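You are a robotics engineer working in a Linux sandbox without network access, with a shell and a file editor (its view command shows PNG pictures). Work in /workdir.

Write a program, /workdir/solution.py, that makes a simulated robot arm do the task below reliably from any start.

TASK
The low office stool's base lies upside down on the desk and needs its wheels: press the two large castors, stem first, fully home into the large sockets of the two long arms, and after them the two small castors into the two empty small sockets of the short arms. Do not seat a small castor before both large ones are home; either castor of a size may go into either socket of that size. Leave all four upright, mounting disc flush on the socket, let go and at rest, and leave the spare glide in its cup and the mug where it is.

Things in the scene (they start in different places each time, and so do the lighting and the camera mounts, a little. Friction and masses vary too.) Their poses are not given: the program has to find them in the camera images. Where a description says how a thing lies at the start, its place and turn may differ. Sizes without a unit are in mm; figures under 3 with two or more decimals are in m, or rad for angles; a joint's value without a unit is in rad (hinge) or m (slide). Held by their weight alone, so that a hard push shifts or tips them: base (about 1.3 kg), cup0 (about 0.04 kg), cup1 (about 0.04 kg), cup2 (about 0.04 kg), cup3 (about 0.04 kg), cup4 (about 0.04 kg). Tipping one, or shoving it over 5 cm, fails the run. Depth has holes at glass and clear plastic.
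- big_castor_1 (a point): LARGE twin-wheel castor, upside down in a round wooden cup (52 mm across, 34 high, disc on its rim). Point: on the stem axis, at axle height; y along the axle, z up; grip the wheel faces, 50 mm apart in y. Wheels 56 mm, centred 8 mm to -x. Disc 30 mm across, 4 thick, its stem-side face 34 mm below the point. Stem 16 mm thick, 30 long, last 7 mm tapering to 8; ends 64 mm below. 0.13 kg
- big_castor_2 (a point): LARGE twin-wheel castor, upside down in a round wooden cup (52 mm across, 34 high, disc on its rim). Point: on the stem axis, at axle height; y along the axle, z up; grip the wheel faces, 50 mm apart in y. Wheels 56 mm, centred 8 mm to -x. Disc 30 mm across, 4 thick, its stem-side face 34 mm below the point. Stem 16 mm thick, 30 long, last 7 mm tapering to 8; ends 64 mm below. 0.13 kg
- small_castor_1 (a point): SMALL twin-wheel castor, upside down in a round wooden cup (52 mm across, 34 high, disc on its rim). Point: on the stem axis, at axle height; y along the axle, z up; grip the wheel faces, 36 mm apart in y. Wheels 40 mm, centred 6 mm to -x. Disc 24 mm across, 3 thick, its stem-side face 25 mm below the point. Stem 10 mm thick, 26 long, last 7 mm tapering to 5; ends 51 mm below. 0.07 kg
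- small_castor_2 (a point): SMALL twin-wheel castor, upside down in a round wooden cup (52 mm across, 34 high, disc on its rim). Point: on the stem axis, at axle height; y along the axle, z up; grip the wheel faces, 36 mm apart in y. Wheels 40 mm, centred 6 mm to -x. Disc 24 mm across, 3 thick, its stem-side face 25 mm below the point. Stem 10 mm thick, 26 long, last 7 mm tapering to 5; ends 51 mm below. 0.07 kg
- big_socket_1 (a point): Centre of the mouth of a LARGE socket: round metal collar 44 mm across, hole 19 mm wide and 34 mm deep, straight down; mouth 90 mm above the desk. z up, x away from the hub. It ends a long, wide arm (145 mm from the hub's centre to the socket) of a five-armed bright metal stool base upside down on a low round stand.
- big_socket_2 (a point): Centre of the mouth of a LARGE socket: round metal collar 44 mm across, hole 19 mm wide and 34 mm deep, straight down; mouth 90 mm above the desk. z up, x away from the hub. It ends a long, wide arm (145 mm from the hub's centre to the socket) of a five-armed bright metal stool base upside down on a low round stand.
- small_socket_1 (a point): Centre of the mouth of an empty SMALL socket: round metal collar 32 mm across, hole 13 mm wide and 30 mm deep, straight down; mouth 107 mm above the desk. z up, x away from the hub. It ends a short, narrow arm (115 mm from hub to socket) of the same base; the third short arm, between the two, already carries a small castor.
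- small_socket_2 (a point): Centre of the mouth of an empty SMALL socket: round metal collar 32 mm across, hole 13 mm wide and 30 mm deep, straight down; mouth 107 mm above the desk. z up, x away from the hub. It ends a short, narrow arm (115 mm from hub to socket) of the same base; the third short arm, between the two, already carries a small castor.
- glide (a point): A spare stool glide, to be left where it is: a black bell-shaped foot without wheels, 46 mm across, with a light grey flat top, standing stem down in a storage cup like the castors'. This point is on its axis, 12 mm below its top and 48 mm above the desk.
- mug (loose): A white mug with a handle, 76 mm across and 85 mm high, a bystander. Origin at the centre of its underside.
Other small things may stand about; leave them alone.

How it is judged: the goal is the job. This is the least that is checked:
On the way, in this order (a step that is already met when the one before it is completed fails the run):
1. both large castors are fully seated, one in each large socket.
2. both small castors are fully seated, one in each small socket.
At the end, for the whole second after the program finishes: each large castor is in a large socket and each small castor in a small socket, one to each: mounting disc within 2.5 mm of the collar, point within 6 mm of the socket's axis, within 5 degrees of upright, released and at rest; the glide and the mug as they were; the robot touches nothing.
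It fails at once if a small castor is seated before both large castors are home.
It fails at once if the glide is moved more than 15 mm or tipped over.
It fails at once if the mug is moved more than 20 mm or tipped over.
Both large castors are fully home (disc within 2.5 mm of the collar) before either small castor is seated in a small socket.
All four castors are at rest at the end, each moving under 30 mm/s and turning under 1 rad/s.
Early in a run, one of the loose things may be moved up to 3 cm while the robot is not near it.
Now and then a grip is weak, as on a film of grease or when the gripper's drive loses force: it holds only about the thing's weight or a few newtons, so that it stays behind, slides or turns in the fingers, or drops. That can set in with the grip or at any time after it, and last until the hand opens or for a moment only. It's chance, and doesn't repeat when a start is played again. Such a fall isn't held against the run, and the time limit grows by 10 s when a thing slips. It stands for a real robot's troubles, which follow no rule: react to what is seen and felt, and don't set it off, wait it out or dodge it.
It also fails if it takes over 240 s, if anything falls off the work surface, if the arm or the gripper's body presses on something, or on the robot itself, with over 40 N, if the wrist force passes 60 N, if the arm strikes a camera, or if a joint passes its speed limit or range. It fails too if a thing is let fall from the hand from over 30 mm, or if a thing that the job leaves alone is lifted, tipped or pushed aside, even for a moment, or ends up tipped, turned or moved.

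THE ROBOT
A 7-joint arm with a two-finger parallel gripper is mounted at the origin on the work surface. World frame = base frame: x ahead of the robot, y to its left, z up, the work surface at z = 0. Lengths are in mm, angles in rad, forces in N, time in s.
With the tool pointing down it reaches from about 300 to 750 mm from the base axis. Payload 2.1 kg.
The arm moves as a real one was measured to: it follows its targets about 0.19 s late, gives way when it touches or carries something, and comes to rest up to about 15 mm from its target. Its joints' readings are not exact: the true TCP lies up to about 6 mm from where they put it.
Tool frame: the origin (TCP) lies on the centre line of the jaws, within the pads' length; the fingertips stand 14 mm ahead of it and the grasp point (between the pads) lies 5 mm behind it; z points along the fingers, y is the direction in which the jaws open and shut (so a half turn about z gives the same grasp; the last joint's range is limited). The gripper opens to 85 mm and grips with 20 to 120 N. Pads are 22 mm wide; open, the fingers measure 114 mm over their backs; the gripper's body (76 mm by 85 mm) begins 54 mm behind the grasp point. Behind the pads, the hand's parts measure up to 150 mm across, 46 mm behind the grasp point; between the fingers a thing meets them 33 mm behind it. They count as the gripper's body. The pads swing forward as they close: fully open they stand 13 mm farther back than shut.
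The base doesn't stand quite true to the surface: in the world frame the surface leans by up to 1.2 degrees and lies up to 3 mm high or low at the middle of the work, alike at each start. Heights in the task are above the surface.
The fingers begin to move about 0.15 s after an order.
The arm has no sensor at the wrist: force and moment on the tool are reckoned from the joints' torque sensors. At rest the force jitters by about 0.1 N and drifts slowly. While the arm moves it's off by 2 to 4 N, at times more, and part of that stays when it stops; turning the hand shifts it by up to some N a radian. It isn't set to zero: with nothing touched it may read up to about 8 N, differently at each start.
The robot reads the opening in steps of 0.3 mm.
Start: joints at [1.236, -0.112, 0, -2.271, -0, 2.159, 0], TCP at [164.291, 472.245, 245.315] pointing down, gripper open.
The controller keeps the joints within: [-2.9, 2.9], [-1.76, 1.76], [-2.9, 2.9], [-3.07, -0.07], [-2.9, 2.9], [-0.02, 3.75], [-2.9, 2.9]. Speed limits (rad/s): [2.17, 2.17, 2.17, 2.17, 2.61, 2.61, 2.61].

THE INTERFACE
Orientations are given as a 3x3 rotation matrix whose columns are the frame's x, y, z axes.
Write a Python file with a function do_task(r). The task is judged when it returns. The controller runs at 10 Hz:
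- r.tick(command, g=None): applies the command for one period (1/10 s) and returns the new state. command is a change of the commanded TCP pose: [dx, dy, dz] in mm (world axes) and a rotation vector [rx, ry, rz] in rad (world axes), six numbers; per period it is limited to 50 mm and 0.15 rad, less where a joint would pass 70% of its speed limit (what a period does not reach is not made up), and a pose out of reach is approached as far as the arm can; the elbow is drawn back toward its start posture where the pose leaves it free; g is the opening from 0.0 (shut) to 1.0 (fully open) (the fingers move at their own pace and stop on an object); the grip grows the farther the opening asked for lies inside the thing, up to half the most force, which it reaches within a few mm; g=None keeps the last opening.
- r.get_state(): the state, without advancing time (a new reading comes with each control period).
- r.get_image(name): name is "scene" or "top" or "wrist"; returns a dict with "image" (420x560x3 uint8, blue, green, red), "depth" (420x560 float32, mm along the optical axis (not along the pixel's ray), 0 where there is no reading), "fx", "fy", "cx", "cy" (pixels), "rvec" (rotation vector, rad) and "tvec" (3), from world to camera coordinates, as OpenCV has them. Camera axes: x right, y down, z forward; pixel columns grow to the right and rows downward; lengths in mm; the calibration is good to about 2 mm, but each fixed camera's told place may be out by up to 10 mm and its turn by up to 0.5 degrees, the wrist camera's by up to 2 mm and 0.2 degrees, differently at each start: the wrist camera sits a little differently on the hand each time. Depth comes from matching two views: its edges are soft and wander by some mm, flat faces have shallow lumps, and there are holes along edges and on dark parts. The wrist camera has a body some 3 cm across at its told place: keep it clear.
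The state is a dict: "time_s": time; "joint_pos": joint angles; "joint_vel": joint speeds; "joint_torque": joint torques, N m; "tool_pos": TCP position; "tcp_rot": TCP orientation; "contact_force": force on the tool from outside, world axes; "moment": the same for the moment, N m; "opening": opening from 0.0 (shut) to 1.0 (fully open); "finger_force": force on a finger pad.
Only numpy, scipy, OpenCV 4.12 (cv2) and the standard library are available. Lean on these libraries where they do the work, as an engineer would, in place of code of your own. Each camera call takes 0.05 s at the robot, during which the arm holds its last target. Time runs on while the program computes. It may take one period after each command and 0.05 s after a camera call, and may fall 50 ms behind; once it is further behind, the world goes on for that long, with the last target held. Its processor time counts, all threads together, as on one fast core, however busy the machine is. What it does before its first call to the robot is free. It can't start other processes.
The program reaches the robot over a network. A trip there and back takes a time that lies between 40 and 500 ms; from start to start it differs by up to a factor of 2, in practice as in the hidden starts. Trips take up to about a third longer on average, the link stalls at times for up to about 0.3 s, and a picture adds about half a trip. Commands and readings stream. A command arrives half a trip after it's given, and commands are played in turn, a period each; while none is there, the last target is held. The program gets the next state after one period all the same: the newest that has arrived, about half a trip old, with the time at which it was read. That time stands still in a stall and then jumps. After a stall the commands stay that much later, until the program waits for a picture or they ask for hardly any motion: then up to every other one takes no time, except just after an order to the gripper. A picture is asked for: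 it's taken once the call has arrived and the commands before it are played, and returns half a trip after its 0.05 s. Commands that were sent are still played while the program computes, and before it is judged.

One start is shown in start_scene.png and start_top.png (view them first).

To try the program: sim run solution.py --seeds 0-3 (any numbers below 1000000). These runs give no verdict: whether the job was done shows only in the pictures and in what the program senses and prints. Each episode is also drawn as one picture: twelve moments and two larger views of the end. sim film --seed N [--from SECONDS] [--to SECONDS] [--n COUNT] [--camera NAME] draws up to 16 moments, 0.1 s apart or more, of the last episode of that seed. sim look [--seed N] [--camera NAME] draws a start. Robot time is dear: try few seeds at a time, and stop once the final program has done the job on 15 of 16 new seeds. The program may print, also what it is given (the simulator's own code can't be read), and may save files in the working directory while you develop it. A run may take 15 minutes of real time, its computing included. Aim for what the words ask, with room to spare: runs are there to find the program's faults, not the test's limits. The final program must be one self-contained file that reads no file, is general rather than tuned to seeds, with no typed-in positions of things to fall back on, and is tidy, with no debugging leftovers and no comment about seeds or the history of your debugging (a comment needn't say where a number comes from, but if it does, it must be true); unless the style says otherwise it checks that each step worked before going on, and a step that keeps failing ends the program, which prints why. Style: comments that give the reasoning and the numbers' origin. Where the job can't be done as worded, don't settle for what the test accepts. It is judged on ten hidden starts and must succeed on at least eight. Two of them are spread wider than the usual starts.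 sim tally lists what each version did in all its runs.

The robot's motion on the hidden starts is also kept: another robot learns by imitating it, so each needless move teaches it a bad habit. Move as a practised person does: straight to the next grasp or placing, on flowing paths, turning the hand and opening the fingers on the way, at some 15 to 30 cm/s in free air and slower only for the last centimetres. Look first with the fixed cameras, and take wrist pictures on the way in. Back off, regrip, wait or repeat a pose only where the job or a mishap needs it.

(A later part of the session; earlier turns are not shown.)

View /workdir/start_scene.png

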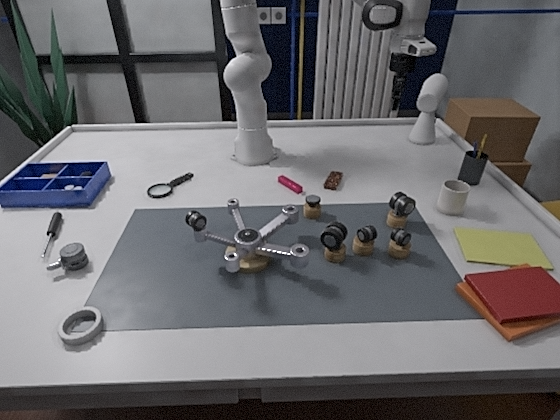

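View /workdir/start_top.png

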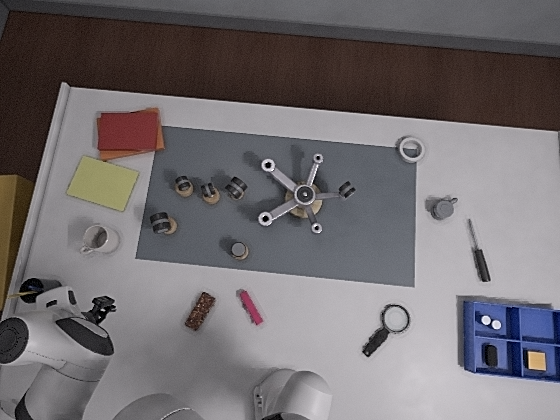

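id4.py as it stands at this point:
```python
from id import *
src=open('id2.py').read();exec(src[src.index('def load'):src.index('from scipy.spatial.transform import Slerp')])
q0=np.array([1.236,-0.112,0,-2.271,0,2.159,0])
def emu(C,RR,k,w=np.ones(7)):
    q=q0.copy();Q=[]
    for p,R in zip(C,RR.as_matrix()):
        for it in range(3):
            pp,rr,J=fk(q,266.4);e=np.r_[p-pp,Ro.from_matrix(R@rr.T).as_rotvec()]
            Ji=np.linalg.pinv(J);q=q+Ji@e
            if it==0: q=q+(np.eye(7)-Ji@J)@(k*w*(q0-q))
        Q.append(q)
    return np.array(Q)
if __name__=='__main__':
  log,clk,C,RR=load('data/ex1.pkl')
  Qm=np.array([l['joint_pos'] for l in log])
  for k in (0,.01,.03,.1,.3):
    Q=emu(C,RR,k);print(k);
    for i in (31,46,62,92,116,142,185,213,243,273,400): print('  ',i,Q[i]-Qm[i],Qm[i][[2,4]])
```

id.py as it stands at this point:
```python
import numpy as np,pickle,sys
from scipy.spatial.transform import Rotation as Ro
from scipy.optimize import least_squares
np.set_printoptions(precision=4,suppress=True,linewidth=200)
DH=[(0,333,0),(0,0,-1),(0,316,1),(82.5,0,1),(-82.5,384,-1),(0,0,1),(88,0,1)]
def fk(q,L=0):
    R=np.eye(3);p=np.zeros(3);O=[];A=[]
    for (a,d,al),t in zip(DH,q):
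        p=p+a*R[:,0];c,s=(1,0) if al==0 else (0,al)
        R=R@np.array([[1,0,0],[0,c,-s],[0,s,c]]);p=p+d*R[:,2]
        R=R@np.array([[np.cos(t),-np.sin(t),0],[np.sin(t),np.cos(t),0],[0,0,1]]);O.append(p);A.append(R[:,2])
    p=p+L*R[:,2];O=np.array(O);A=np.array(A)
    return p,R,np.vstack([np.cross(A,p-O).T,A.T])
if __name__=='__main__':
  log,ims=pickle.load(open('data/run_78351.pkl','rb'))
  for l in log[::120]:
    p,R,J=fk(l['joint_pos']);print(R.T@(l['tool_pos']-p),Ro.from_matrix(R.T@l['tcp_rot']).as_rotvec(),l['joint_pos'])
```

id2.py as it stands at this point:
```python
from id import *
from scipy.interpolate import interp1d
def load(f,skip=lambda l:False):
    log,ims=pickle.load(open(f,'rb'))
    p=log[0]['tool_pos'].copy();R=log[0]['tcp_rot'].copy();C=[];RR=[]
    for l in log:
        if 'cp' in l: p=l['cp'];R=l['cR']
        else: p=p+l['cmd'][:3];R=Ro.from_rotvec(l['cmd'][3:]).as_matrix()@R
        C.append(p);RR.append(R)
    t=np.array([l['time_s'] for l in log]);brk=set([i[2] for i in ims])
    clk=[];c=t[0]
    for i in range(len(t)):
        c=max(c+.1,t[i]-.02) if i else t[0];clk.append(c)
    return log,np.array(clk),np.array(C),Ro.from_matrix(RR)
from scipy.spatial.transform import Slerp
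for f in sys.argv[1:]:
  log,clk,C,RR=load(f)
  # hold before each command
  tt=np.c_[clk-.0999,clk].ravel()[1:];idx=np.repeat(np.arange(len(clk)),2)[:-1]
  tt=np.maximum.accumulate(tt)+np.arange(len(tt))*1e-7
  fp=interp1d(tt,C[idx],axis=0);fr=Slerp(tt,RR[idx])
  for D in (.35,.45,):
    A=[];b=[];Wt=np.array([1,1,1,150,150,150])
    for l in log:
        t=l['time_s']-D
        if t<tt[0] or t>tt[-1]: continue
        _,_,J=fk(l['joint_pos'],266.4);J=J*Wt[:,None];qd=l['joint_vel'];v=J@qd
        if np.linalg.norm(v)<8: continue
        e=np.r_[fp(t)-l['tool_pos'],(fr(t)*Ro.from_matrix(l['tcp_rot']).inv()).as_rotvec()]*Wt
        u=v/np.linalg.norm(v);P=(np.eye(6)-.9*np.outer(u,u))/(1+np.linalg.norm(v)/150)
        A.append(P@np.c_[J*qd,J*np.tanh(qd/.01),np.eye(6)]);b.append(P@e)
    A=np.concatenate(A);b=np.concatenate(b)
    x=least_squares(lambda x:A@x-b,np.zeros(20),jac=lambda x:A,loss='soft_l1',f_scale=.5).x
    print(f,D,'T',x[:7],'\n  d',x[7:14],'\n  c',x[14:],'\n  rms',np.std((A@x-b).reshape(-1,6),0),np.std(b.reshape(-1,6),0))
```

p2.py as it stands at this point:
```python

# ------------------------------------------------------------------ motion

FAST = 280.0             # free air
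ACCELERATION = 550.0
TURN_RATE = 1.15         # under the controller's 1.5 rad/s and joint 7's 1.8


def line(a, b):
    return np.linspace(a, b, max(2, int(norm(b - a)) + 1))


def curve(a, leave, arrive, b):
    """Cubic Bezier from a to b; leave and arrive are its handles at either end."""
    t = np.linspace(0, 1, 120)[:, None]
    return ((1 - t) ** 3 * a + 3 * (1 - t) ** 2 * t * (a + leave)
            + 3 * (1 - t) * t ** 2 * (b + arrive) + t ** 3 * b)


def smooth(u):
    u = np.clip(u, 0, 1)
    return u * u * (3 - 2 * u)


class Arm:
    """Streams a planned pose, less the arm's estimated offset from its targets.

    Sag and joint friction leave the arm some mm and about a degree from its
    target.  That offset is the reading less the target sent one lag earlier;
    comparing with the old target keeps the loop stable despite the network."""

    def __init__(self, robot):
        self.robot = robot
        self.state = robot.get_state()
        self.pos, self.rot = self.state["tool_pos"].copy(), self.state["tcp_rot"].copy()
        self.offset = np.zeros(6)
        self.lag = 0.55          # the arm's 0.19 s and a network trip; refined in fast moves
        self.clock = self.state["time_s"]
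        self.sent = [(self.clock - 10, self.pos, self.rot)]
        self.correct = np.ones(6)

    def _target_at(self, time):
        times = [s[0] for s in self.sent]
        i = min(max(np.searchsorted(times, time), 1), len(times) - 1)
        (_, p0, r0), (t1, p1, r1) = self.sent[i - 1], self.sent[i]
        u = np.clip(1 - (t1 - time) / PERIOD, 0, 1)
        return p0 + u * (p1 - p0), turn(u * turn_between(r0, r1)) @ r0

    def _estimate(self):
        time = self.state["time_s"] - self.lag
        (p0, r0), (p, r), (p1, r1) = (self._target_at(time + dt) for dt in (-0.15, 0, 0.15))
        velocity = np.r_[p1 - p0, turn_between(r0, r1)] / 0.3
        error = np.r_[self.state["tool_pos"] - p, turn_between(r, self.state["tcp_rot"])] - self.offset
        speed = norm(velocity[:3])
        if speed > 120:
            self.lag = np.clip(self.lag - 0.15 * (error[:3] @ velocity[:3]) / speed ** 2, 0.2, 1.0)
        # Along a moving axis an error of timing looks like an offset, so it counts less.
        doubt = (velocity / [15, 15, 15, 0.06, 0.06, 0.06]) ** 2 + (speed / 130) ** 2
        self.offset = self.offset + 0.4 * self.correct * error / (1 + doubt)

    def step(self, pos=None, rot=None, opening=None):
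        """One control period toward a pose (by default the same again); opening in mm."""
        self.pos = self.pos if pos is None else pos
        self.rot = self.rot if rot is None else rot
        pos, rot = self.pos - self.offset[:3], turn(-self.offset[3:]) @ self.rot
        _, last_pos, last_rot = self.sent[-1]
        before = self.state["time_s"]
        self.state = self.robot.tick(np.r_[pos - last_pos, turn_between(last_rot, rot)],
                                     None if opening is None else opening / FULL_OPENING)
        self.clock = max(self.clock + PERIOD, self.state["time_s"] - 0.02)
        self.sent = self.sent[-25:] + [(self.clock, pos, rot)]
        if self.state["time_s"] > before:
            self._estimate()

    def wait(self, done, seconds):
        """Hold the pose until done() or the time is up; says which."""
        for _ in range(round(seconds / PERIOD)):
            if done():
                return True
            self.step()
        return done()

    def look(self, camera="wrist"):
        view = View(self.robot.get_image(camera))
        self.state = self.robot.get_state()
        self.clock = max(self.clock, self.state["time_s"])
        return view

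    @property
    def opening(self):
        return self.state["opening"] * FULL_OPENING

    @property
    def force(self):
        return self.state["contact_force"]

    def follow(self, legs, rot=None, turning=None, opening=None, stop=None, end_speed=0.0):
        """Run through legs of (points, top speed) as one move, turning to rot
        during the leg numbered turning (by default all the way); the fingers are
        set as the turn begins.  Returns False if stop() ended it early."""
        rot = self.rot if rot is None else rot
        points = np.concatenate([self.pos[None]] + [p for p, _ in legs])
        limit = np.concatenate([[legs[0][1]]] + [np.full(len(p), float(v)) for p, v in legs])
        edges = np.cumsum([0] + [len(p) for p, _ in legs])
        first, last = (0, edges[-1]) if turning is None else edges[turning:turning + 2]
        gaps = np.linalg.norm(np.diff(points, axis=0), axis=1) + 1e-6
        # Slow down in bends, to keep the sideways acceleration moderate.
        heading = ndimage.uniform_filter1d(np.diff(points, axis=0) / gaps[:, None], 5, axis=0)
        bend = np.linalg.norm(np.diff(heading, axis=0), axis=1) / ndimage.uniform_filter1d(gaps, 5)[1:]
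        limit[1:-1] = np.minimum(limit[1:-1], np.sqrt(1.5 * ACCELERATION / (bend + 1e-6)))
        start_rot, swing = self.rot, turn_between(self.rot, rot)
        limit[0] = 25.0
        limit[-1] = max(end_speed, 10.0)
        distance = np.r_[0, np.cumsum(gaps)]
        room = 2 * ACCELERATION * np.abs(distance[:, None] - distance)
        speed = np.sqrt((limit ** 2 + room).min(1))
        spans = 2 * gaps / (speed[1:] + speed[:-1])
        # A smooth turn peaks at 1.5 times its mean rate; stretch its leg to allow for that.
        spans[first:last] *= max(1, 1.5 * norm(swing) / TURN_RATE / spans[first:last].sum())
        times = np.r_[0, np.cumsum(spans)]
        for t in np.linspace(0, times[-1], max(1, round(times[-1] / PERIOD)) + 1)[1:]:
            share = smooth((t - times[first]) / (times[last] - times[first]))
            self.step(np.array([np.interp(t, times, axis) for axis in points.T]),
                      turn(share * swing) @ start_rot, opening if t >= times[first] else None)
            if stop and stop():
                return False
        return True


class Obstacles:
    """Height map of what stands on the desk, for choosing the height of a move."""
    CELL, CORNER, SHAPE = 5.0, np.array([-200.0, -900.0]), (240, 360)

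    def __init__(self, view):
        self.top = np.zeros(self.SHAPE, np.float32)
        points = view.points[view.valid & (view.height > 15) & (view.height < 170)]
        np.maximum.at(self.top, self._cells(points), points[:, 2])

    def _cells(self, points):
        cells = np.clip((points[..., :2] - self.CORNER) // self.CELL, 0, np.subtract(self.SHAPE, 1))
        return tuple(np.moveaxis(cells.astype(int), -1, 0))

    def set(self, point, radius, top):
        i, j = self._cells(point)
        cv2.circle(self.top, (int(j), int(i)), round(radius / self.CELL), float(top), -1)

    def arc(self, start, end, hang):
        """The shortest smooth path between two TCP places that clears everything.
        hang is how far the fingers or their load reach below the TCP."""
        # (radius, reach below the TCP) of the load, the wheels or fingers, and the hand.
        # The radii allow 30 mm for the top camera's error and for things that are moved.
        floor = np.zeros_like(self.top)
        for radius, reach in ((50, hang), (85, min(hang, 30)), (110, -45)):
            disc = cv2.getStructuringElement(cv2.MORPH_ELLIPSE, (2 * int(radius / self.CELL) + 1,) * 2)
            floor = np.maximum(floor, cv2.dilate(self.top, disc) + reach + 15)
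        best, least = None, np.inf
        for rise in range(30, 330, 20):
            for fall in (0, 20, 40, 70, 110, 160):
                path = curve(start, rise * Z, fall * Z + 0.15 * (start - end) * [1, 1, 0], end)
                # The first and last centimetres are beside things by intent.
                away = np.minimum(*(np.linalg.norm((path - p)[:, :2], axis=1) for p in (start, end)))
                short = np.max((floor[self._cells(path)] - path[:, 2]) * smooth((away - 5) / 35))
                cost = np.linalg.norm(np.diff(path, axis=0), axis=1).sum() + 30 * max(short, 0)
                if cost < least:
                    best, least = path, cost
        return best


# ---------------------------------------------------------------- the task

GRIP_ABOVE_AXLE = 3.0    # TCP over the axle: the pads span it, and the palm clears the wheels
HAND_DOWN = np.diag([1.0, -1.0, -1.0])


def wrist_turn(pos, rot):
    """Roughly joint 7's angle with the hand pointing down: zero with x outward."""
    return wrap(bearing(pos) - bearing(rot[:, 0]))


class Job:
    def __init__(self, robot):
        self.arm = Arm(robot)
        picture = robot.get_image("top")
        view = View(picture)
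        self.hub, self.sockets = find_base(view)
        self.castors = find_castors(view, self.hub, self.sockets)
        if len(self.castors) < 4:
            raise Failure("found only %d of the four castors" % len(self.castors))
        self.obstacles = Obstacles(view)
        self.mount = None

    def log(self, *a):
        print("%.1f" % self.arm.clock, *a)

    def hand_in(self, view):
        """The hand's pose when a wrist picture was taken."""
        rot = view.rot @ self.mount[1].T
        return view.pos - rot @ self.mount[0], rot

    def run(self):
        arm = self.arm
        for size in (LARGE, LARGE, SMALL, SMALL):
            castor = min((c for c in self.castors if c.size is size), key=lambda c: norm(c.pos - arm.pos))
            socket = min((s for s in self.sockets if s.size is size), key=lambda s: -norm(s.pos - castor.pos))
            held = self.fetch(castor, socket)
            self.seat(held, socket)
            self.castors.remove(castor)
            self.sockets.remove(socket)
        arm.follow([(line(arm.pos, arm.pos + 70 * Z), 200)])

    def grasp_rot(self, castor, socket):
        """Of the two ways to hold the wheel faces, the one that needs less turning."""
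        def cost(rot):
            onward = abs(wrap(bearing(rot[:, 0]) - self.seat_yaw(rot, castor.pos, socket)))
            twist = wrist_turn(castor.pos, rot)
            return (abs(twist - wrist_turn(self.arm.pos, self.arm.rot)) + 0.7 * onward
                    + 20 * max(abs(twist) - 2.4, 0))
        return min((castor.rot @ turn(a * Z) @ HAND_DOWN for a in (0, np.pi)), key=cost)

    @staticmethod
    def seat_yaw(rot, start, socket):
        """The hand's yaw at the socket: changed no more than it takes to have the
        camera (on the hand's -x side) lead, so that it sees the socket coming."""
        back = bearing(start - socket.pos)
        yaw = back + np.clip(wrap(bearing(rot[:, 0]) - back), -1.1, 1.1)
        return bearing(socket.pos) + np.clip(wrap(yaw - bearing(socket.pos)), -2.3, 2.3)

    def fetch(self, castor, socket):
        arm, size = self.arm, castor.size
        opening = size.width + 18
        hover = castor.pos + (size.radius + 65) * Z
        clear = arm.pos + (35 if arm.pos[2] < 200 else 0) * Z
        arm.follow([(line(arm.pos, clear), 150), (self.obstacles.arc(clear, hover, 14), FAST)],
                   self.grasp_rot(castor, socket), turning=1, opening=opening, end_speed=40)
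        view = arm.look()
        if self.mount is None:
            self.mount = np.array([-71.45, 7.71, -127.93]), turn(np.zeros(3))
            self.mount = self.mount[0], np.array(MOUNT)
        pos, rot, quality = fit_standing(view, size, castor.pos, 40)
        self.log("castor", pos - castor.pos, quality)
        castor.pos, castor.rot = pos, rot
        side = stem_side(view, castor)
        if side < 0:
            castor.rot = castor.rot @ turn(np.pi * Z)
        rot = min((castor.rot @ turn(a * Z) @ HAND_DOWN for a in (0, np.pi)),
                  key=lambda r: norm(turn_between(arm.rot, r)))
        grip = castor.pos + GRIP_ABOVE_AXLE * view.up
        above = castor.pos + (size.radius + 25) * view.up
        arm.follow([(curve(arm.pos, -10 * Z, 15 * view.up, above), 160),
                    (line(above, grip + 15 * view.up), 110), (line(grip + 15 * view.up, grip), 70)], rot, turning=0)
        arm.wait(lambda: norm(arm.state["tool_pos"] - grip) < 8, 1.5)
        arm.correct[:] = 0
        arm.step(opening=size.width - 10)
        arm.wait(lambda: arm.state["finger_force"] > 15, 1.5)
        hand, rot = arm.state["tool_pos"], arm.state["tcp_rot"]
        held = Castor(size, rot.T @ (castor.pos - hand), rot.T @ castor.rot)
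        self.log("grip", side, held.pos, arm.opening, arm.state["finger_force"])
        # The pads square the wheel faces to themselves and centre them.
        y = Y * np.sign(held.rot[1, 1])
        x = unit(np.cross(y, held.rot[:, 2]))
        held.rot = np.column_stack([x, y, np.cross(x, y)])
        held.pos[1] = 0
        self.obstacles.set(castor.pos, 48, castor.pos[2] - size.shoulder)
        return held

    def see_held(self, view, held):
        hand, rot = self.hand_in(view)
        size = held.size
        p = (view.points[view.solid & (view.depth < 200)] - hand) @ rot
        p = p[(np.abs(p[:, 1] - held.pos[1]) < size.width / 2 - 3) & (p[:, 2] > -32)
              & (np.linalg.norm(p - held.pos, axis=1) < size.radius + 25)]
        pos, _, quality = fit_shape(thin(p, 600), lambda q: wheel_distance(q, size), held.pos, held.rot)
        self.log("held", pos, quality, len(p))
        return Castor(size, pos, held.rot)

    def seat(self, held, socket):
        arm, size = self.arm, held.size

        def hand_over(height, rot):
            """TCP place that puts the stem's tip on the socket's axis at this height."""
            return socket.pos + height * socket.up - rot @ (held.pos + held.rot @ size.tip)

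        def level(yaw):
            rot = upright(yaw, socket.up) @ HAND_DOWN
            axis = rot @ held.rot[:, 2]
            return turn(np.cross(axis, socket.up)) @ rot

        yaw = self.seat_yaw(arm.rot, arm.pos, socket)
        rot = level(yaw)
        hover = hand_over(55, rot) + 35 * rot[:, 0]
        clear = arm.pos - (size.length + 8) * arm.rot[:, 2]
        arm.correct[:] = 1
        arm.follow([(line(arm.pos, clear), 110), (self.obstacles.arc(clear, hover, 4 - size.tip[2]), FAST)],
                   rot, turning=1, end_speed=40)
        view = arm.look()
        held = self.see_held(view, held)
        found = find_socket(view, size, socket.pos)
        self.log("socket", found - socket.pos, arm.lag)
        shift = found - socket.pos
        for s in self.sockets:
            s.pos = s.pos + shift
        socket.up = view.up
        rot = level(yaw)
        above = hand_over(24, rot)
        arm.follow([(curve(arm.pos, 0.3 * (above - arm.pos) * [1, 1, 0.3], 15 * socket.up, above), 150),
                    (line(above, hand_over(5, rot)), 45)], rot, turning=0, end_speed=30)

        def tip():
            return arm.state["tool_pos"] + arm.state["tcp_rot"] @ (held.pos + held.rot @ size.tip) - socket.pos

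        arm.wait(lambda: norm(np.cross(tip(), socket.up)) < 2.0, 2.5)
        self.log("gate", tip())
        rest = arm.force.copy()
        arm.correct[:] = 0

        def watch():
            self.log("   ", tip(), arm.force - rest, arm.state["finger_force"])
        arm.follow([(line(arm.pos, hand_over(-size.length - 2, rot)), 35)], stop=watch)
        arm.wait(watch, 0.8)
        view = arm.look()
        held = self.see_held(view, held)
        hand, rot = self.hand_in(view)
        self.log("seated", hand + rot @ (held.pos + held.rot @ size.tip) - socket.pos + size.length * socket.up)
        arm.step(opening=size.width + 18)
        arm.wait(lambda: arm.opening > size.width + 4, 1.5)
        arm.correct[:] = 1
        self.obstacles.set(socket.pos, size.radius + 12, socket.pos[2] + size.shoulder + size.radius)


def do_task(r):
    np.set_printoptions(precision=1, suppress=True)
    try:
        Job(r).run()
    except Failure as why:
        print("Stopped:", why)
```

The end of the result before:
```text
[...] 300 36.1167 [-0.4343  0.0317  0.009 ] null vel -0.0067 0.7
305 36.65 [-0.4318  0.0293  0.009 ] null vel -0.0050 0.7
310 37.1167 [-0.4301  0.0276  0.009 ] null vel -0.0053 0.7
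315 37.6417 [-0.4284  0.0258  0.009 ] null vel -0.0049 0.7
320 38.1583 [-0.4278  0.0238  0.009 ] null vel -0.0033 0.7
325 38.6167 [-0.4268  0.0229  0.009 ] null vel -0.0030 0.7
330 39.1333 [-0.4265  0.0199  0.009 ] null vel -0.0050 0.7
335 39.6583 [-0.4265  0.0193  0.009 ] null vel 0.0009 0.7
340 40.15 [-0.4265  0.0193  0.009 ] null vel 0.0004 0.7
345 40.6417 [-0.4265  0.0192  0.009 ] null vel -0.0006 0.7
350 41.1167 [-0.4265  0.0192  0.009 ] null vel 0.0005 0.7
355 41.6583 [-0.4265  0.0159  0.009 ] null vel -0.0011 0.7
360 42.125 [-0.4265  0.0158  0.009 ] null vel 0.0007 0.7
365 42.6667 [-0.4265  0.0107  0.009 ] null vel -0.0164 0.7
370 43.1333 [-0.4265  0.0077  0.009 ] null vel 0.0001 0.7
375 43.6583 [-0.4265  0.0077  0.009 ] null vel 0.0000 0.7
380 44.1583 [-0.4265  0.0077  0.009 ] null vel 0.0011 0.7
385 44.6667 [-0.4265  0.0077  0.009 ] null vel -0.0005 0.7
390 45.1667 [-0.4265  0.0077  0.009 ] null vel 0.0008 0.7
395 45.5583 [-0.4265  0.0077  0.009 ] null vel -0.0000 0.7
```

```bash
cd /workdir; cat > id6.py <<'E'
from id4 import *
log,clk,C,RR=load('data/ex1.pkl')
Qm=np.array([l['joint_pos'] for l in log]);t=np.array([l['time_s'] for l in log])
e3=np.eye(7)[2]
for k in (.06,.08,.1,.12):
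    Q=emu(C,RR,k,e3);print(k);
    for i in (31,47,63,93,117,143,186,214,244,274,400): print('  ',i,Q[i-1]-Qm[i])
E
python3 id6.py
```

```text
0.06
   31 [ 0.004   0.0187 -0.0071  0.0394  0.0248 -0.0342 -0.0101]
   47 [ 0.0165  0.0129 -0.0186  0.0323 -0.0022 -0.0306  0.0073]
   63 [ 0.0169 -0.0072 -0.0174  0.0006  0.0004  0.0111  0.0054]
   93 [ 0.0342 -0.0034 -0.0371  0.0011  0.0132  0.0093 -0.0022]
   117 [ 0.0193 -0.0202 -0.0206 -0.0193 -0.0031  0.0208 -0.0174]
   143 [ 0.0141  0.0126 -0.0131  0.0314  0.0126 -0.0305 -0.0196]
   186 [-0.0063  0.0151  0.0058  0.0324  0.0132 -0.0314  0.0051]
   214 [ 0.0097  0.0181 -0.0164  0.0394  0.0032 -0.0323 -0.0123]
   244 [ 0.0299  0.0178 -0.0415  0.0374  0.0195 -0.0293 -0.0043]
   274 [ 0.0445 -0.0167 -0.0434 -0.0146 -0.0098  0.0203 -0.0079]
   400 [ 0.0075 -0.0071 -0.0101 -0.0084 -0.0094  0.0208 -0.0134]
0.08
   31 [-0.0254  0.0163  0.0269  0.0391  0.0102 -0.0333 -0.0011]
   47 [-0.0177  0.0114  0.0206  0.0322 -0.0187 -0.03    0.0175]
   63 [-0.0121 -0.0081  0.0154  0.0005 -0.017   0.0115  0.0161]
   93 [-0.004  -0.0059  0.0062  0.0008 -0.0099  0.0104  0.0121]
   117 [-0.0106 -0.0204  0.0096 -0.0193 -0.0105  0.0209 -0.0122]
   143 [ 0.0191  0.0124 -0.0184  0.0314  0.0151 -0.0305 -0.0212]
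   186 [-0.0354  0.0149  0.0352  0.0324  0.0116 -0.0314  0.0062]
   214 [-0.016   0.0168  0.0168  0.0392 -0.0159 -0.0317 -0.002 ]
   244 [-0.0057  0.015   0.0044  0.037  -0.0071 -0.0279  0.0102]
   274 [ 0.0244 -0.0167 -0.0235 -0.0146 -0.0065  0.0203 -0.0103]
   400 [ 0.0064 -0.0071 -0.0091 -0.0084 -0.0092  0.0208 -0.0135]
0.1
   31 [-0.0501  0.0145  0.0553  0.039  -0.002  -0.0327  0.0064]
   47 [-0.0422  0.0106  0.0489  0.0321 -0.0305 -0.0297  0.0248]
   63 [-0.0301 -0.0084  0.0357  0.0005 -0.0276  0.0116  0.0227]
   93 [-0.0289 -0.007   0.0344  0.0006 -0.0248  0.0109  0.0214]
   117 [-0.0253 -0.0204  0.0245 -0.0193 -0.0142  0.0209 -0.0096]
   143 [ 0.0303  0.0121 -0.0304  0.0313  0.0206 -0.0303 -0.0248]
   186 [-0.0582  0.0148  0.0584  0.0324  0.0104 -0.0314  0.0071]
   214 [-0.0331  0.0162  0.0388  0.0391 -0.0285 -0.0314  0.0049]
   244 [-0.0292  0.0136  0.0348  0.0368 -0.0246 -0.0272  0.0197]
   274 [ 0.0181 -0.0167 -0.0172 -0.0146 -0.0055  0.0203 -0.0111]
   400 [ 0.0059 -0.0071 -0.0086 -0.0084 -0.0091  0.0208 -0.0136]
0.12
   31 [-0.0707  0.0133  0.0791  0.0388 -0.0121 -0.0322  0.0126]
   47 [-0.0599  0.0102  0.0692  0.032  -0.039  -0.0295  0.03  ]
   63 [-0.0412 -0.0086  0.0482  0.0004 -0.0342  0.0117  0.0268]
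   93 [-0.0463 -0.0077  0.0541  0.0006 -0.0352  0.0112  0.0278]
   117 [-0.0326 -0.0204  0.0319 -0.0193 -0.016   0.0209 -0.0083]
   143 [ 0.0423  0.0117 -0.0433  0.0313  0.0265 -0.0302 -0.0287]
   186 [-0.077   0.0147  0.0774  0.0324  0.0094 -0.0314  0.0078]
   214 [-0.0448  0.0159  0.0539  0.0391 -0.0371 -0.0312  0.0096]
   244 [-0.0457  0.0129  0.056   0.0367 -0.0367 -0.0268  0.0264]
   274 [ 0.0177 -0.0167 -0.0169 -0.0146 -0.0055  0.0203 -0.0111]
   400 [ 0.0056 -0.0071 -0.0083 -0.0084 -0.0091  0.0208 -0.0136]
```

```bash
cd /workdir; cat > id7.py <<'E'
from id import *
from scipy.interpolate import interp1d
from scipy.spatial.transform import Slerp
from scipy import ndimage as ndi
src=open('id2.py').read();exec(src[src.index('def load'):src.index('from scipy.spatial.transform import Slerp')])
Wt=np.array([1000,1000,1000,150,150,150]);Ds=np.arange(.2,.8,.01)
Kq=np.array([40,30,50,25,35,25,10.]);Dq=np.array([4,6,5,5,3,2,1.])
for f in sys.argv[1:]:
  log,clk,C,RR=load(f)
  tt=np.c_[clk-.0999,clk].ravel()[1:];idx=np.repeat(np.arange(len(clk)),2)[:-1]
  tt=np.maximum.accumulate(tt)+np.arange(len(tt))*1e-7
  fp=interp1d(tt,C[idx],axis=0);fr=Slerp(tt,RR[idx])
  ts=np.array([l['time_s'] for l in log]);_,u=np.unique(ts,return_index=True);L=[log[i] for i in u];ts=ts[u]
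  Q=np.array([l['joint_pos'] for l in L]);QD=np.array([l['joint_vel'] for l in L]);QA=np.gradient(QD,ts,axis=0)
  S=np.zeros_like(Q)
  for i in range(1,len(Q)): S[i]=np.clip(S[i-1]+(Q[i]-Q[i-1])/.0005,-1,1)
  JJ=[];E=[];w=[]
  for l,qd in zip(L,QD):
    t=np.clip(l['time_s']-Ds,tt[0],tt[-1])
    _,_,J=fk(l['joint_pos'],266.4);J[:3]/=1000;JJ.append(J);v=np.linalg.norm(Wt*(J@qd))
    E.append(np.c_[(fp(t)-l['tool_pos'])/1000,(fr(t)*Ro.from_matrix(l['tcp_rot']).inv()).as_rotvec()]*Wt)
    w.append((v>8)/(1+v/150))
  JJ=np.array(JJ);E=np.array(E);w=np.array(w)
  for kx,kr in ((0,0),(400,15),(750,15),(1200,15),(750,40)):
    K=JJ.transpose(0,2,1)@np.diag([kx]*3+[kr]*3)@JJ+np.diag(Kq);G=Wt[:,None]*JJ@np.linalg.inv(K)
    JT=JJ.transpose(0,2,1);V=(JJ@QD[...,None])
    A=np.concatenate([G*S[:,None],G@(Dq*QD)[...,None],G@JT[...,:3]@V[:,:3],G@JT[...,3:]@V[:,3:],G@(QA*[1,1,1,1,.1,.1,.02])[...,None],G@JT[...,2:3],np.eye(6)[None].repeat(len(G),0)],2);n=A.shape[2]
    k=np.full(len(w),17)
    for it in range(10):
      AA=(A*w[:,None,None]).reshape(-1,n);b=(E[np.arange(len(k)),k]*w[:,None]).ravel()
      x=least_squares(lambda x:AA@x-b,np.zeros(n),jac=lambda x:AA,loss='soft_l1',f_scale=.5,x_scale='jac').x
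      c=np.linalg.norm(E-(A@x)[:,None],axis=2)*w[:,None]
      k=ndi.uniform_filter1d(c,9,axis=0).argmin(1)
    r=(AA@x-b).reshape(-1,6)[w>0]
    print(f,kx,kr,'fr',x[:7].round(2),'D',x[7:10].round(2),'acc,g',x[10:12].round(2),'c',x[12:].round(1),'\n  mad',np.median(abs(r),0).round(2),'rms',r.std(0).round(2),np.percentile(Ds[k],[10,50,90]))
E
python3 id7.py data/run_78351.pkl data/ex1.pkl
```

```text
data/run_78351.pkl 0 0 fr [0.44 0.   0.51 0.06 0.31 0.47 0.11] D [ 1.17 -3.93  0.09] acc,g [0.16 0.16] c [ 0.8 -1.9 -1.7 -0.5 -0.1  0.4] 
  mad [0.94 0.57 0.86 0.45 0.44 0.18] rms [2.35 2.06 1.61 0.74 0.9  0.67] [0.363 0.45  0.61 ]
data/run_78351.pkl 400 15 fr [0.44 0.59 0.11 0.53 0.59 1.07 0.24] D [ 1.53 48.61  2.26] acc,g [1.61 4.13] c [ 1.5 -1.6 -4.2 -0.6  0.   0.5] 
  mad [1.34 0.68 0.74 0.22 0.47 0.19] rms [1.81 1.28 1.52 0.56 0.8  0.44] [0.37  0.425 0.617]
data/run_78351.pkl 750 15 fr [ 0.49  1.23 -0.1   0.59  0.56  1.3   0.24] D [ 1.51 96.78  2.19] acc,g [ 2.14 10.27] c [ 1.4 -1.7 -7.8 -0.6  0.3  0.5] 
  mad [1.24 0.69 0.72 0.28 0.6  0.18] rms [1.84 1.2  1.51 0.62 1.05 0.42] [0.35 0.43 0.56]
data/run_78351.pkl 1200 15 fr [ 0.65  1.94 -0.46  0.54  0.52  1.5   0.24] D [  1.44 158.67   2.14] acc,g [ 2.53 20.38] c [  1.6  -1.7 -11.4  -0.6   0.5   0.5] 
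  mad [1.46 0.69 0.72 0.31 0.66 0.17] rms [1.98 1.2  1.47 0.7  1.28 0.39] [0.38 0.43 0.65]
data/run_78351.pkl 750 40 fr [ 0.59  1.23 -0.11  0.62  0.71  1.32  0.36] D [ 1.71 95.47  6.04] acc,g [ 2.03 10.44] c [ 2.  -1.4 -7.7 -0.7 -0.2  0.6] 
  mad [1.35 0.74 0.86 0.25 0.55 0.2 ] rms [1.79 1.37 1.6  0.56 0.94 0.43] [0.34 0.42 0.57]
data/ex1.pkl 0 0 fr [0.21 0.04 0.21 0.05 0.34 0.3  0.11] D [ 0.99 -2.6   0.04] acc,g [0.2  0.18] c [-0.2 -0.1  0.3  0.2  0.4  0.4] 
  mad [1.07 0.72 0.58 0.29 0.65 0.37] rms [1.75 1.4  1.15 0.53 0.87 1.06] [0.21  0.43  0.602]
data/ex1.pkl 400 15 fr [ 0.48  0.7  -0.25  0.57  0.59  0.65  0.27] D [ 1.29 48.61  2.41] acc,g [0.96 2.72] c [ 1.3  0.7 -1.1  0.3  0.1  0.6] 
  mad [0.7  0.68 0.53 0.17 0.38 0.23] rms [1.36 1.12 1.31 0.43 0.56 1.06] [0.35 0.52 0.67]
data/ex1.pkl 750 15 fr [ 0.45  0.93 -0.96  0.69  0.55  0.62  0.27] D [ 1.36 99.82  2.41] acc,g [1.14 6.08] c [ 1.5  0.9 -2.8  0.4  0.3  0.5] 
  mad [0.69 0.74 0.46 0.31 0.37 0.31] rms [1.48 1.21 1.19 0.52 0.68 1.07] [0.358 0.52  0.77 ]
data/ex1.pkl 1200 15 fr [ 0.49  1.13 -1.36  0.67  0.54  0.59  0.26] D [  1.39 172.11   2.41] acc,g [1.17 9.37] c [ 1.8  1.1 -3.   0.4  0.2  0.5] 
  mad [0.87 0.87 0.42 0.37 0.45 0.34] rms [1.65 1.33 1.19 0.57 0.79 1.08] [0.348 0.52  0.74 ]
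data/ex1.pkl 750 40 fr [ 0.55  1.15 -0.82  0.5   0.85  0.82  0.49] D [ 1.44 94.83  6.27] acc,g [1.19 7.91] c [ 1.4  0.8 -4.8  0.3  0.2  0.6] 
  mad [0.68 0.58 0.55 0.22 0.39 0.26] rms [1.46 1.15 1.26 0.49 0.6  1.06] [0.36 0.48 0.79]
```

```bash
cd /workdir; python3 - <<'E'
s=open('p2.py').read()
s=s.replace('''class Arm:
''','''# The arm's links as (a, d, sine of the twist) in modified DH form.  They are a Franka
# Panda's, and with this tool length they reproduce the robot's own TCP readings.
LINKS = [(0, 333, 0), (0, 0, -1), (0, 316, 1), (82.5, 0, 1), (-82.5, 384, -1), (0, 0, 1), (88, 0, 1)]
TOOL_LENGTH = 266.4


def kinematics(joints):
    """TCP position, orientation and Jacobian (in m and rad)."""
    pos, rot, origins, axes = np.zeros(3), np.eye(3), [], []
    for (a, d, twist), angle in zip(LINKS, joints):
        c, s, flat = np.cos(angle), np.sin(angle), 1 - abs(twist)
        pos = pos + a * rot[:, 0]
        rot = rot @ np.array([[c, -s, 0], [flat * s, flat * c, -twist], [twist * s, twist * c, flat]])
        pos = pos + d * rot[:, 2]
        origins.append(pos)
        axes.append(rot[:, 2])
    pos = pos + TOOL_LENGTH * rot[:, 2]
    return pos, rot, np.vstack([np.cross(axes, pos - np.array(origins)).T / 1000, np.transpose(axes)])


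def track(joints, pos, rot):
    """The joints after one period toward a pose, chosen as the controller does:
    least motion, with the elbow (joint 3) drawn back to zero at the measured rate."""
    pull = -0.07 * joints[2] * np.eye(7)[2]
    for _ in range(2):
        p, r, jacobian = kinematics(joints)
        error = np.r_[(pos - p) / 1000, turn_between(r, rot)] - jacobian @ pull
        joints = joints + pull + jacobian.T @ np.linalg.solve(jacobian @ jacobian.T + 1e-5 * np.eye(6), error)
        pull = np.zeros(7)
    return joints, jacobian


# The arm behaves as springs at the joints and at the TCP, pulling against dry friction.
# This model (SI units) was checked against, and in part fitted to, recorded moves.
JOINT_SPRINGS = np.diag([40.0, 30, 50, 25, 35, 25, 10])
TCP_SPRINGS = np.diag([400.0, 400, 400, 15, 15, 15])
FRICTION = np.array([0.45, 0.6, 0.3, 0.55, 0.55, 0.7, 0.25])
EXTRA_DAMPING = np.array([0, 3.0, 0, 2.5, 0, 0, 0])      # joints 2 and 4 lag 0.1 s more


class Arm:
''')
s=s.replace('''        self.correct = np.ones(6)
''','''        self.correct = np.ones(6)
        self.point = np.zeros(3)
        self.joints = self.state["joint_pos"].copy()
        self.sliding = np.zeros(7)
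        self.command = self.pos, self.rot
''')
s=s.replace('''        error = np.r_[self.state["tool_pos"] - p, turn_between(r, self.state["tcp_rot"])] - self.offset
''','''        rot = self.state["tcp_rot"]
        error = np.r_[self.state["tool_pos"] - p, turn_between(r, rot)] - self.offset
        error[:3] += np.cross(error[3:], rot @ self.point)
''')
s=s.replace("self.offset + 0.4 * self.correct * error","self.offset + np.repeat([0.35, 0.04], 3) * self.correct * error")
s=s.replace('''        _, last_pos, last_rot = self.sent[-1]
''','''        joints, jacobian = track(self.joints, self.pos, self.rot)
        moved, self.joints = joints - self.joints, joints
        self.sliding = np.clip(self.sliding + moved / 0.002, -1, 1)
        torque = FRICTION * self.sliding + EXTRA_DAMPING * moved / PERIOD
        lead = jacobian @ np.linalg.solve(JOINT_SPRINGS + jacobian.T @ TCP_SPRINGS @ jacobian, torque)
        last, self.command = self.command, (pos + 1000 * lead[:3], turn(lead[3:]) @ rot)
''')
s=s.replace("np.r_[pos - last_pos, turn_between(last_rot, rot)]","np.r_[self.command[0] - last[0], turn_between(last[1], self.command[1])]")
s=s.replace('''        clear = arm.pos - (size.length + 8)''','''        arm.point = held.pos + held.rot @ size.tip
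        clear = arm.pos - (size.length + 8)''')
s=s.replace('''        arm.correct[:] = 1
        self.obstacles.set(socket''','''        arm.correct[:] = 1
        arm.point = np.zeros(3)
        self.obstacles.set(socket''')
s=s.replace('''            self.log("   ", tip(), arm.force - rest, arm.state["finger_force"])
''','''            trace.append(np.r_[tip(), arm.force - rest])
        trace = []
''')
s=s.replace('''        arm.wait(watch, 0.8)
''','''        arm.wait(watch, 0.8)
        trace = np.array(trace)
        self.log("entry", trace[np.argmax(trace[:, 2] < -1)][:3], "maxF", np.abs(trace[:, 3:]).max(0), "end", trace[-1])
''')
s=s.replace('''        self.log("gate", tip())''','''        self.log("gate", tip())''').replace('''        arm.wait(lambda: norm(np.cross(tip(), socket.up)) < 2.0, 2.5)''','''        self.log("pre", tip())
        arm.wait(lambda: norm(np.cross(tip(), socket.up)) < 2.5, 2.5)''')
open('p2.py','w').write(s)
E
cat p1.py p2.py p3.py rec.py > dev.py; sim run dev.py --seeds 0-5
```

```text
seed 0: ran (58.08 s, 0.42 s of it while the program computed)
  peaks (forces smoothed over 0.04 s; joint_speed as a share of its limit): {'wrist_N': 5.54, 'joint_speed': 0.35}
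  printed:
    3.5 castor [-1.1  4.3  1.3] 0.998
    5.7 grip 327.7956602327426 [2.1 0.7 2.8] 49.31990632318501 62.21143841743469
    9.4 held [ 2.1 -1.7  1.7] 1.0 13425
    9.4 socket [  6.5 -22.2   0.7] 0.5568749307175204
    10.4 pre [-1.5  4.4 31.9]
    10.5 gate [-2.5  0.1 25. ]
    12.4 entry [ 2.2  3.1 -4.3] maxF [1.5 1.8 3.5] end [  1.8   1.4 -30.   -1.4  -0.4   3.5]
    12.9 held [ 2.  -2.   1.7] 0.9733333333333334 13777
    12.9 seated [1.5 2.  0. ]
    17.0 castor [-1.8  2.7  4. ] 1.0
    19.3 grip 360.77355439773055 [1.6 1.4 2.4] 49.31990632318501 62.205870151519775
    22.7 held [ 2.9 -1.9  1.2] 0.9983333333333333 13622
    22.7 socket [-0.5  2.   0.6] 0.551262058168114
    23.6 pre [-5.6  5.4 28. ]
    25.4 gate [-1.4  1.7  4.8]
    27.3 entry [-0.4 -0.7 -3.4] maxF [1.7 1.7 3.5] end [  1.   -0.5 -30.   -1.1   1.5   2.7]
    28.0 held [ 3.  -2.   1.2] 0.975 14047
    28.0 seated [ 0.8  0.3 -0. ]
    32.1 castor [1.8 0.5 4.2] 0.998
    34.2 grip -456.62064633672566 [3.  0.6 4.2] 35.09882903981265 59.69100058078766
    36.8 held [ 4.6 -1.9  3.7] 0.96 6333
    36.8 socket [-2.5  1.  -0.2] 0.5457886528588677
    37.7 pre [-6.2  8.7 33.4]
    40.0 gate [-2.3  1.1  5. ]
    41.8 entry [ 0.3 -0.2 -4.2] maxF [2.2 1.5 1.3] end [  2.5  -1.7 -26.   -2.1  -0.    0.6]
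    42.3 held [ 4.6 -1.9  3.8] 0.8516666666666667 7225
    42.3 seated [ 2.2 -1.2 -0.1]
    46.3 castor [-4.5 -0.5  3.1] 1.0
    48.4 grip -347.06762016214964 [0.7 3.  2.8] 35.09882903981265 59.757065176963806
    51.6 held [ 2.3 -1.9  1.6] 0.9983333333333333 6083
    51.6 socket [ 1.3 -1.3 -1.2] 0.5450832473756774
    52.6 pre [-3.6  1.9 25.2]
    52.8 gate [-1.7 -0.4 16.9]
    54.6 entry [ 0.1  0.6 -1.6] maxF [2.7 1.7 2.9] end [  0.4  -0.1 -26.   -1.8   1.2   2.9]
    55.2 held [ 2.3 -2.   1.7] 0.945 6496
    55.2 seated [-0.1  0.4 -0.1]
    tag 78351
seed 1: ran (56.33 s, 0.47 s of it while the program computed)
  peaks (forces smoothed over 0.04 s; joint_speed as a share of its limit): {'wrist_N': 6.87, 'joint_speed': 0.55}
  printed:
    2.8 castor [ 11.3 -13.2  12. ] 1.0
    5.0 grip 179.9830589331903 [-1.5  0.1  4. ] 49.017330210772826 62.03702688217163
    7.6 held [-1.3  0.2  3.6] 0.9983333333333333 13397
    7.6 socket [ 35.4 -20.6  11.6] 0.5516819375709842
    8.7 pre [-6.4  3.3 27.4]
    10.1 gate [-2.4  0.8  5.2]
    12.0 entry [ 0.1  0.1 -2.2] maxF [2.9 1.2 2.9] end [  1.2  -0.4 -30.6  -0.8  -0.9   2.9]
    12.5 held [-1.2  0.3  3.7] 0.9933333333333333 13671
    12.5 seated [ 1.2  0.7 -0.6]
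    16.4 castor [15.6 -8.5 13.5] 1.0
    18.6 grip 390.227923578563 [ 2.3 -0.9  3.1] 49.017330210772826 62.10180401802063
    20.6 held [1.7 0.3 2.8] 0.9833333333333333 14192
    20.6 socket [ 5.  -4.3 -0.9] 0.5489922576138544
    21.5 pre [ 3.1 10.2 31.3]
    23.6 gate [-2.4  0.4  4.9]
    25.5 entry [ 0.6 -0.1 -3.4] maxF [1.5 2.3 4.9] end [  4.1  -1.3 -29.4  -0.4  -0.3   1.3]
    26.0 held [1.6 0.6 2.9] 0.895 15486
    26.0 seated [ 3.7 -1.1  0.5]
    29.0 castor [ 15.1 -12.1  14.8] 0.998
    31.1 grip -345.10832969436734 [ 0.7 -1.2  5.2] 35.09882903981265 59.748616218566895
    34.2 held [  8.1   4.3 -10.6] 0.8483333333333334 831
    34.2 socket [-9.   2.5  1.6] 0.5004533135429576
    35.3 pre [ 4.7  2.9 30.5]
    36.2 gate [0.2 2.4 6. ]
    38.0 entry [ 0.1 -0.  -1.5] maxF [1.9 1.5 6.1] end [  0.9  -1.2 -25.3  -0.2   0.7   2.5]
    38.7 held [ 9.6  1.1 -0.4] 0.4166666666666667 3481
    38.7 seated [ 1.   2.6 -9.7]
    42.9 castor [ 8.7 -7.8 11.1] 0.996
    46.6 grip -517.7484355902577 [1.1 0.3 3.1] 35.09882903981265 59.67470705509186
    49.9 held [0.9 0.4 2.7] 0.97 6467
    49.9 socket [ 5.2 -6.5  0.5] 0.5441284986968377
    50.9 pre [ 2.7  4.  27.3]
    51.1 gate [-0.3  2.8 16.5]
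    52.9 entry [-3.4  3.  -1.5] maxF [1.1 2.3 1.4] end [ -1.8   2.  -25.1  -0.   -1.    0. ]
    53.4 held [0.9 0.4 2.8] 0.8566666666666667 7397
    53.4 seated [-2.1  2.5  0.8]
    tag 104848
seed 2: ran (51.65 s, 0.45 s of it while the program computed)
  peaks (forces smoothed over 0.04 s; joint_speed as a share of its limit): {'wrist_N': 5.67, 'joint_speed': 0.52}
  printed:
    3.2 castor [-9.1 -3.1  0.6] 1.0
    5.4 grip 261.1573887787956 [-1.5  1.7  2.7] 49.31990632318501 62.0314621925354
    8.5 held [-0.5 -1.3  2.2] 1.0 13738
    8.5 socket [ 8.5  7.5 -0.8] 0.5318163720198924
    9.4 pre [-3.4  2.  23.9]
    9.5 gate [-2.4  0.9 18.6]
    11.4 entry [-0.9  1.5 -1.5] maxF [1.3 1.9 1.5] end [ -0.1   2.7 -30.3  -0.3   0.8   1.3]
    11.9 held [-0.5 -1.4  2.2] 0.9866666666666667 14153
    11.9 seated [-0.3  3.5 -0.5]
    15.1 castor [-8.1 -0.6 -1. ] 1.0
    17.2 grip -306.67287936987645 [ 2.5 -0.2  3.9] 49.017330210772826 62.612725496292114
    19.6 held [ 2.7 -1.1  3.7] 0.9766666666666667 13784
    19.6 socket [ 4.5  0.7 -0.3] 0.47713261147561736
    20.5 pre [ 2.3  7.9 26.1]
    22.7 gate [-2.5  0.6  4.9]
    24.6 entry [ 0.1 -0.1 -2.8] maxF [2.6 3.3 4.4] end [  2.2   0.6 -30.4  -1.7   1.7   4.1]
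    25.1 held [ 2.6 -1.3  3.7] 0.915 15043
    25.1 seated [ 1.8  1.2 -0.5]
    28.3 castor [-8.2  1.2  1.1] 1.0
    30.3 grip 335.1234664526054 [ 1.1 -2.   5.7] 35.09882903981265 59.69481110572815
    32.9 held [ 1.  -1.1  5.3] 1.0 5797
    32.9 socket [ 0.   1.2 -0.3] 0.6331304666351829
    33.8 pre [-1.6  3.1 27. ]
    34.0 gate [-1.5  2.  17.9]
    35.8 entry [ 0.5  0.1 -1.4] maxF [1.9 2.  1.4] end [  0.8  -0.7 -24.2  -0.4   1.    0.6]
    36.3 held [ 1.3 -1.4  5.2] 0.9533333333333334 6073
    36.3 seated [0.3 0.2 2. ]
    39.0 castor [-7.6  5.3  0.4] 0.998
    41.0 grip 350.0653475562903 [ 0.9 -1.7  4.7] 35.09882903981265 59.7307813167572
    43.5 held [-0.1 -1.5  4.7] 0.9983333333333333 5789
    43.5 socket [-1.   1.  -0.1] 0.48024403725777787
    44.4 pre [ 0.8 13.8 38.6]
    46.6 gate [-2.2 -0.9  4.4]
    48.4 entry [ 1.2 -0.3 -6.1] maxF [1.3 1.8 2.6] end [  2.9  -1.2 -26.1  -0.3  -0.9   1.7]
    48.9 held [-0.1 -1.2  4.7] 0.9316666666666666 6265
    48.9 seated [ 2.9 -0.9 -0.2]
    tag 118345
seed 3: ran (60.08 s, 0.35 s of it while the program computed)
  peaks (forces smoothed over 0.04 s; joint_speed as a share of its limit): {'wrist_N': 11.7, 'joint_speed': 0.45}
  printed:
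    3.1 castor [ 1.5  9.7 -2.8] 0.992
    5.8 grip -330.5630602800464 [-0.   1.5  3.2] 49.017330210772826 62.105451822280884
    9.2 held [-1. -1.  3.] 0.9833333333333333 14056
    9.2 socket [25.8 -3.1 -3.1] 0.7093559720965239
    10.2 pre [-10.9  20.3  45.8]
    12.4 gate [-2.2  0.6  4.9]
    14.3 entry [-0.9  0.1 -1.3] maxF [1.7 1.9 3.3] end [  1.3   0.1 -30.4  -1.3   1.5   3.2]
    14.9 held [-1.  -1.4  3. ] 0.91 15244
    14.9 seated [ 0.6  0.7 -0.5]
    18.7 castor [ 1.8 10.1  1.4] 1.0
    21.3 grip 342.84399962183335 [ 1.5 -0.4  2.7] 49.017330210772826 62.491042613983154
    23.8 held [ 1.6 -1.3  1.9] 1.0 13458
    23.8 socket [ 1.5  1.7 -0.7] 0.7105025087521487
    24.7 pre [ 7.8 15.  41.9]
    26.8 gate [-2.4  1.1  6.1]
    28.7 entry [-0.3  0.1 -4.3] maxF [1.6 1.5 4.9] end [  2.7   0.1 -29.6  -0.5   1.    3.3]
    29.4 held [ 1.5 -1.3  2. ] 0.95 14381
    29.4 seated [2.1 0.5 0.3]
    32.4 castor [ 1.3  9.7 -0.1] 1.0
    34.9 grip -450.5030966227563 [3.  0.2 5.6] 35.09882903981265 52.922072410583496
    38.2 held [ 4.2 -1.2  5.6] 0.96 6185
    38.2 socket [-5.2 -2.8 -0.6] 0.7148649098380601
    39.2 pre [-3.6 13.  38.7]
    39.5 gate [-1.1  1.2 18.8]
    41.3 entry [ 2.3  6.  -1.3] maxF [ 3.4  1.8 11.9] end [ 7.6  5.8 -2.2 -2.2  0.1 11.5]
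    42.1 held [ 4.2 -0.8  5.5] 0.9466666666666667 6235
    42.1 seated [ 7.9  6.3 23.8]
    46.3 castor [-0.  11.9  1.1] 0.998
    48.8 grip 330.6403026125187 [3.  0.  4.1] 35.09882903981265 59.96031582355499
    51.7 held [ 4.1 -1.   3.6] 0.9983333333333333 5865
    51.7 socket [-2.5 -5.8 -0. ] 0.7056952118632676
    52.7 pre [-11.5  18.4  42.3]
    54.3 gate [-2.5  0.4  4.6]
    56.1 entry [ 0.1 -0.2 -3.4] maxF [1.3 1.4 3.5] end [  1.2  -0.1 -26.1  -1.3   1.1   3.5]
    56.9 held [ 4.1 -1.2  3.6] 0.935 6406
    56.9 seated [ 0.7  0.2 -0.1]
    tag 76388
seed 4: ran (58.27 s, 0.41 s of it while the program computed)
  peaks (forces smoothed over 0.04 s; joint_speed as a share of its limit): {'wrist_N': 6.41, 'joint_speed': 0.41}
  printed:
    3.3 castor [9.2 3.  7.6] 0.998
    5.8 grip 362.68031909580213 [ 2.1 -0.6  2.6] 49.31990632318501 62.14955449104309
    9.5 held [ 1.2 -1.   2.2] 1.0 13311
    9.5 socket [ 32.4 -14.3   7.7] 0.6531181959082822
    10.5 pre [-4.2 12.4 38.9]
    10.8 gate [-2.   1.1 17.7]
    12.7 entry [ 2.3  4.6 -3.5] maxF [1.9 0.9 2.1] end [  0.8   2.2 -29.2   0.9   0.3   0.9]
    13.3 held [ 1.2 -1.1  2.2] 0.975 13615
    13.3 seated [0.5 2.8 0.4]
    17.2 castor [9.  1.5 9.5] 1.0
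    19.6 grip -426.99412696991794 [ 1.8 -0.8  4. ] 49.31990632318501 62.046014070510864
    22.9 held [ 3.4 -0.6  3.5] 0.98 13691
    22.9 socket [-1.  -0.5  1.2] 0.607440219097524
    23.8 pre [-2.  13.1 38.7]
    26.1 gate [-1.9  1.5  5.6]
    28.0 entry [-0.3  0.  -4. ] maxF [1.8 2.1 3.3] end [  1.9  -0.4 -30.4  -1.8  -0.7   3.3]
    28.6 held [ 3.3 -1.   3.6] 0.91 14799
    28.6 seated [ 1.3  0.1 -0.4]
    32.1 castor [14.6 -5.5  9.7] 0.996
    34.4 grip 324.35896127018725 [ 1.5 -1.   5.8] 35.09882903981265 59.68150556087494
    37.2 held [ 2.8 -1.   5.4] 1.0 5687
    37.2 socket [ 1.8  2.  -0.7] 0.6538029657089514
    38.1 pre [ 6.9 18.5 42.4]
    40.6 gate [-1.8  1.7  4.7]
    42.4 entry [ 0.5  0.1 -2. ] maxF [1.7 1.3 2.7] end [  3.   -1.5 -26.1  -0.5   1.    2.7]
    42.9 held [ 2.7 -1.2  5.4] 0.9133333333333333 6292
    42.9 seated [ 2.5 -1.1 -0.1]
    46.4 castor [14.7  4.4  9.4] 0.998
    48.8 grip 339.6191224807865 [1.4 0.1 4.5] 35.09882903981265 59.760156869888306
    51.7 held [ 2.4 -0.8  3.9] 0.9983333333333333 5873
    51.7 socket [-0.2  1.7 -1.3] 0.6326320782675731
    52.6 pre [-3.   8.3 35.4]
    52.7 gate [-2.4  1.1 27.1]
    54.5 entry [-0.5 -0.3 -2. ] maxF [1.5 2.8 2. ] end [ -0.2  -0.9 -26.   -0.2   1.5  -0.5]
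    55.1 held [ 2.4 -1.1  3.9] 0.955 6182
    55.1 seated [-0.6 -0.2  0. ]
    tag 41927
seed 5: ran (54.58 s, 0.34 s of it while the program computed)
  peaks (forces smoothed over 0.04 s; joint_speed as a share of its limit): {'wrist_N': 5.91, 'joint_speed': 0.49}
  printed:
    3.4 castor [0.3 1.9 4.6] 0.998
    5.6 grip -274.0355413019737 [-1.3  2.2  2.4] 49.31990632318501 62.03028202056885
    8.5 held [-0.4 -1.6  2.2] 0.9816666666666667 13904
    8.5 socket [-17.    9.3   3.9] 0.5654096329674299
    9.4 pre [ 3.1  6.4 29.7]
    10.7 gate [-1.9  1.3  4.7]
    12.6 entry [-0.1  0.2 -4.5] maxF [2.4 1.5 2.9] end [  1.7  -0.8 -30.6  -1.8   0.7   2.9]
    13.2 held [-0.4 -1.5  2.1] 0.9233333333333333 15133
    13.2 seated [ 1.9 -0.  -0.5]
    16.7 castor [7.  2.1 7.4] 0.998
    19.0 grip 382.2401092312754 [3.2 0.7 2.7] 49.017330210772826 62.01550483703613
    21.4 held [ 4.9 -1.5  2.5] 0.9983333333333333 12769
    21.4 socket [-2.   3.   0.3] 0.5585155027706783
    22.3 pre [-3.2 12.5 37.1]
    24.1 gate [-1.5  2.   4.5]
    26.0 entry [ 0.1  0.7 -1.4] maxF [1.5 2.1 3.9] end [  1.6  -0.5 -30.6  -1.4   1.3   3.9]
    26.5 held [ 4.9 -1.5  2.5] 0.9833333333333333 13384
    26.5 seated [ 1.2  0.1 -0.7]
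    29.3 castor [3.5 3.3 7.2] 0.998
    31.5 grip -442.5228267325472 [ 0.7 -0.1  4.8] 35.09882903981265 59.75923776626587
    34.3 held [ 1.7 -1.8  4.3] 0.95 6294
    34.3 socket [ 2.  -4.8 -1. ] 0.5758813700597638
    35.3 pre [ 1.6  6.  31.4]
    35.5 gate [-0.6  2.4 23.7]
    37.3 entry [-0.1 -1.7 -1.1] maxF [1.5 2.  1.6] end [  0.4  -1.6 -26.5  -0.5   0.1  -0.8]
    37.9 held [ 1.6 -1.5  4.3] 0.85 7064
    37.9 seated [ 0.2 -1.4 -0.5]
    41.8 castor [7.2 1.5 6.5] 1.0
    44.0 grip -442.09152118700956 [1.1 2.4 3.1] 35.09882903981265 60.06658494472504
    46.5 held [ 2.  -1.6  3.3] 0.9533333333333334 6334
    46.5 socket [-4.5  2.8  0.5] 0.5820504283968555
    47.4 pre [-7.   8.2 32.8]
    49.2 gate [-2.5  0.6  4.4]
    51.0 entry [ 0.1  0.3 -3.8] maxF [1.6 2.2 1.7] end [  2.    0.3 -26.4  -0.3   0.8  -0.5]
    51.5 held [ 2.1 -1.3  3.3] 0.85 6992
    51.5 seated [ 2.   0.9 -0.5]
    tag 120817
seed 0 drawn, picture: /workdir/pics/film_16_0.png
seed 1 drawn, picture: /workdir/pics/film_16_1.png
seed 2 drawn, picture: /workdir/pics/film_16_2.png
seed 3 drawn, picture: /workdir/pics/film_16_3.png
seed 4 drawn, picture: /workdir/pics/film_16_4.png
seed 5 drawn, picture: /workdir/pics/film_16_5.png
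6 run
```

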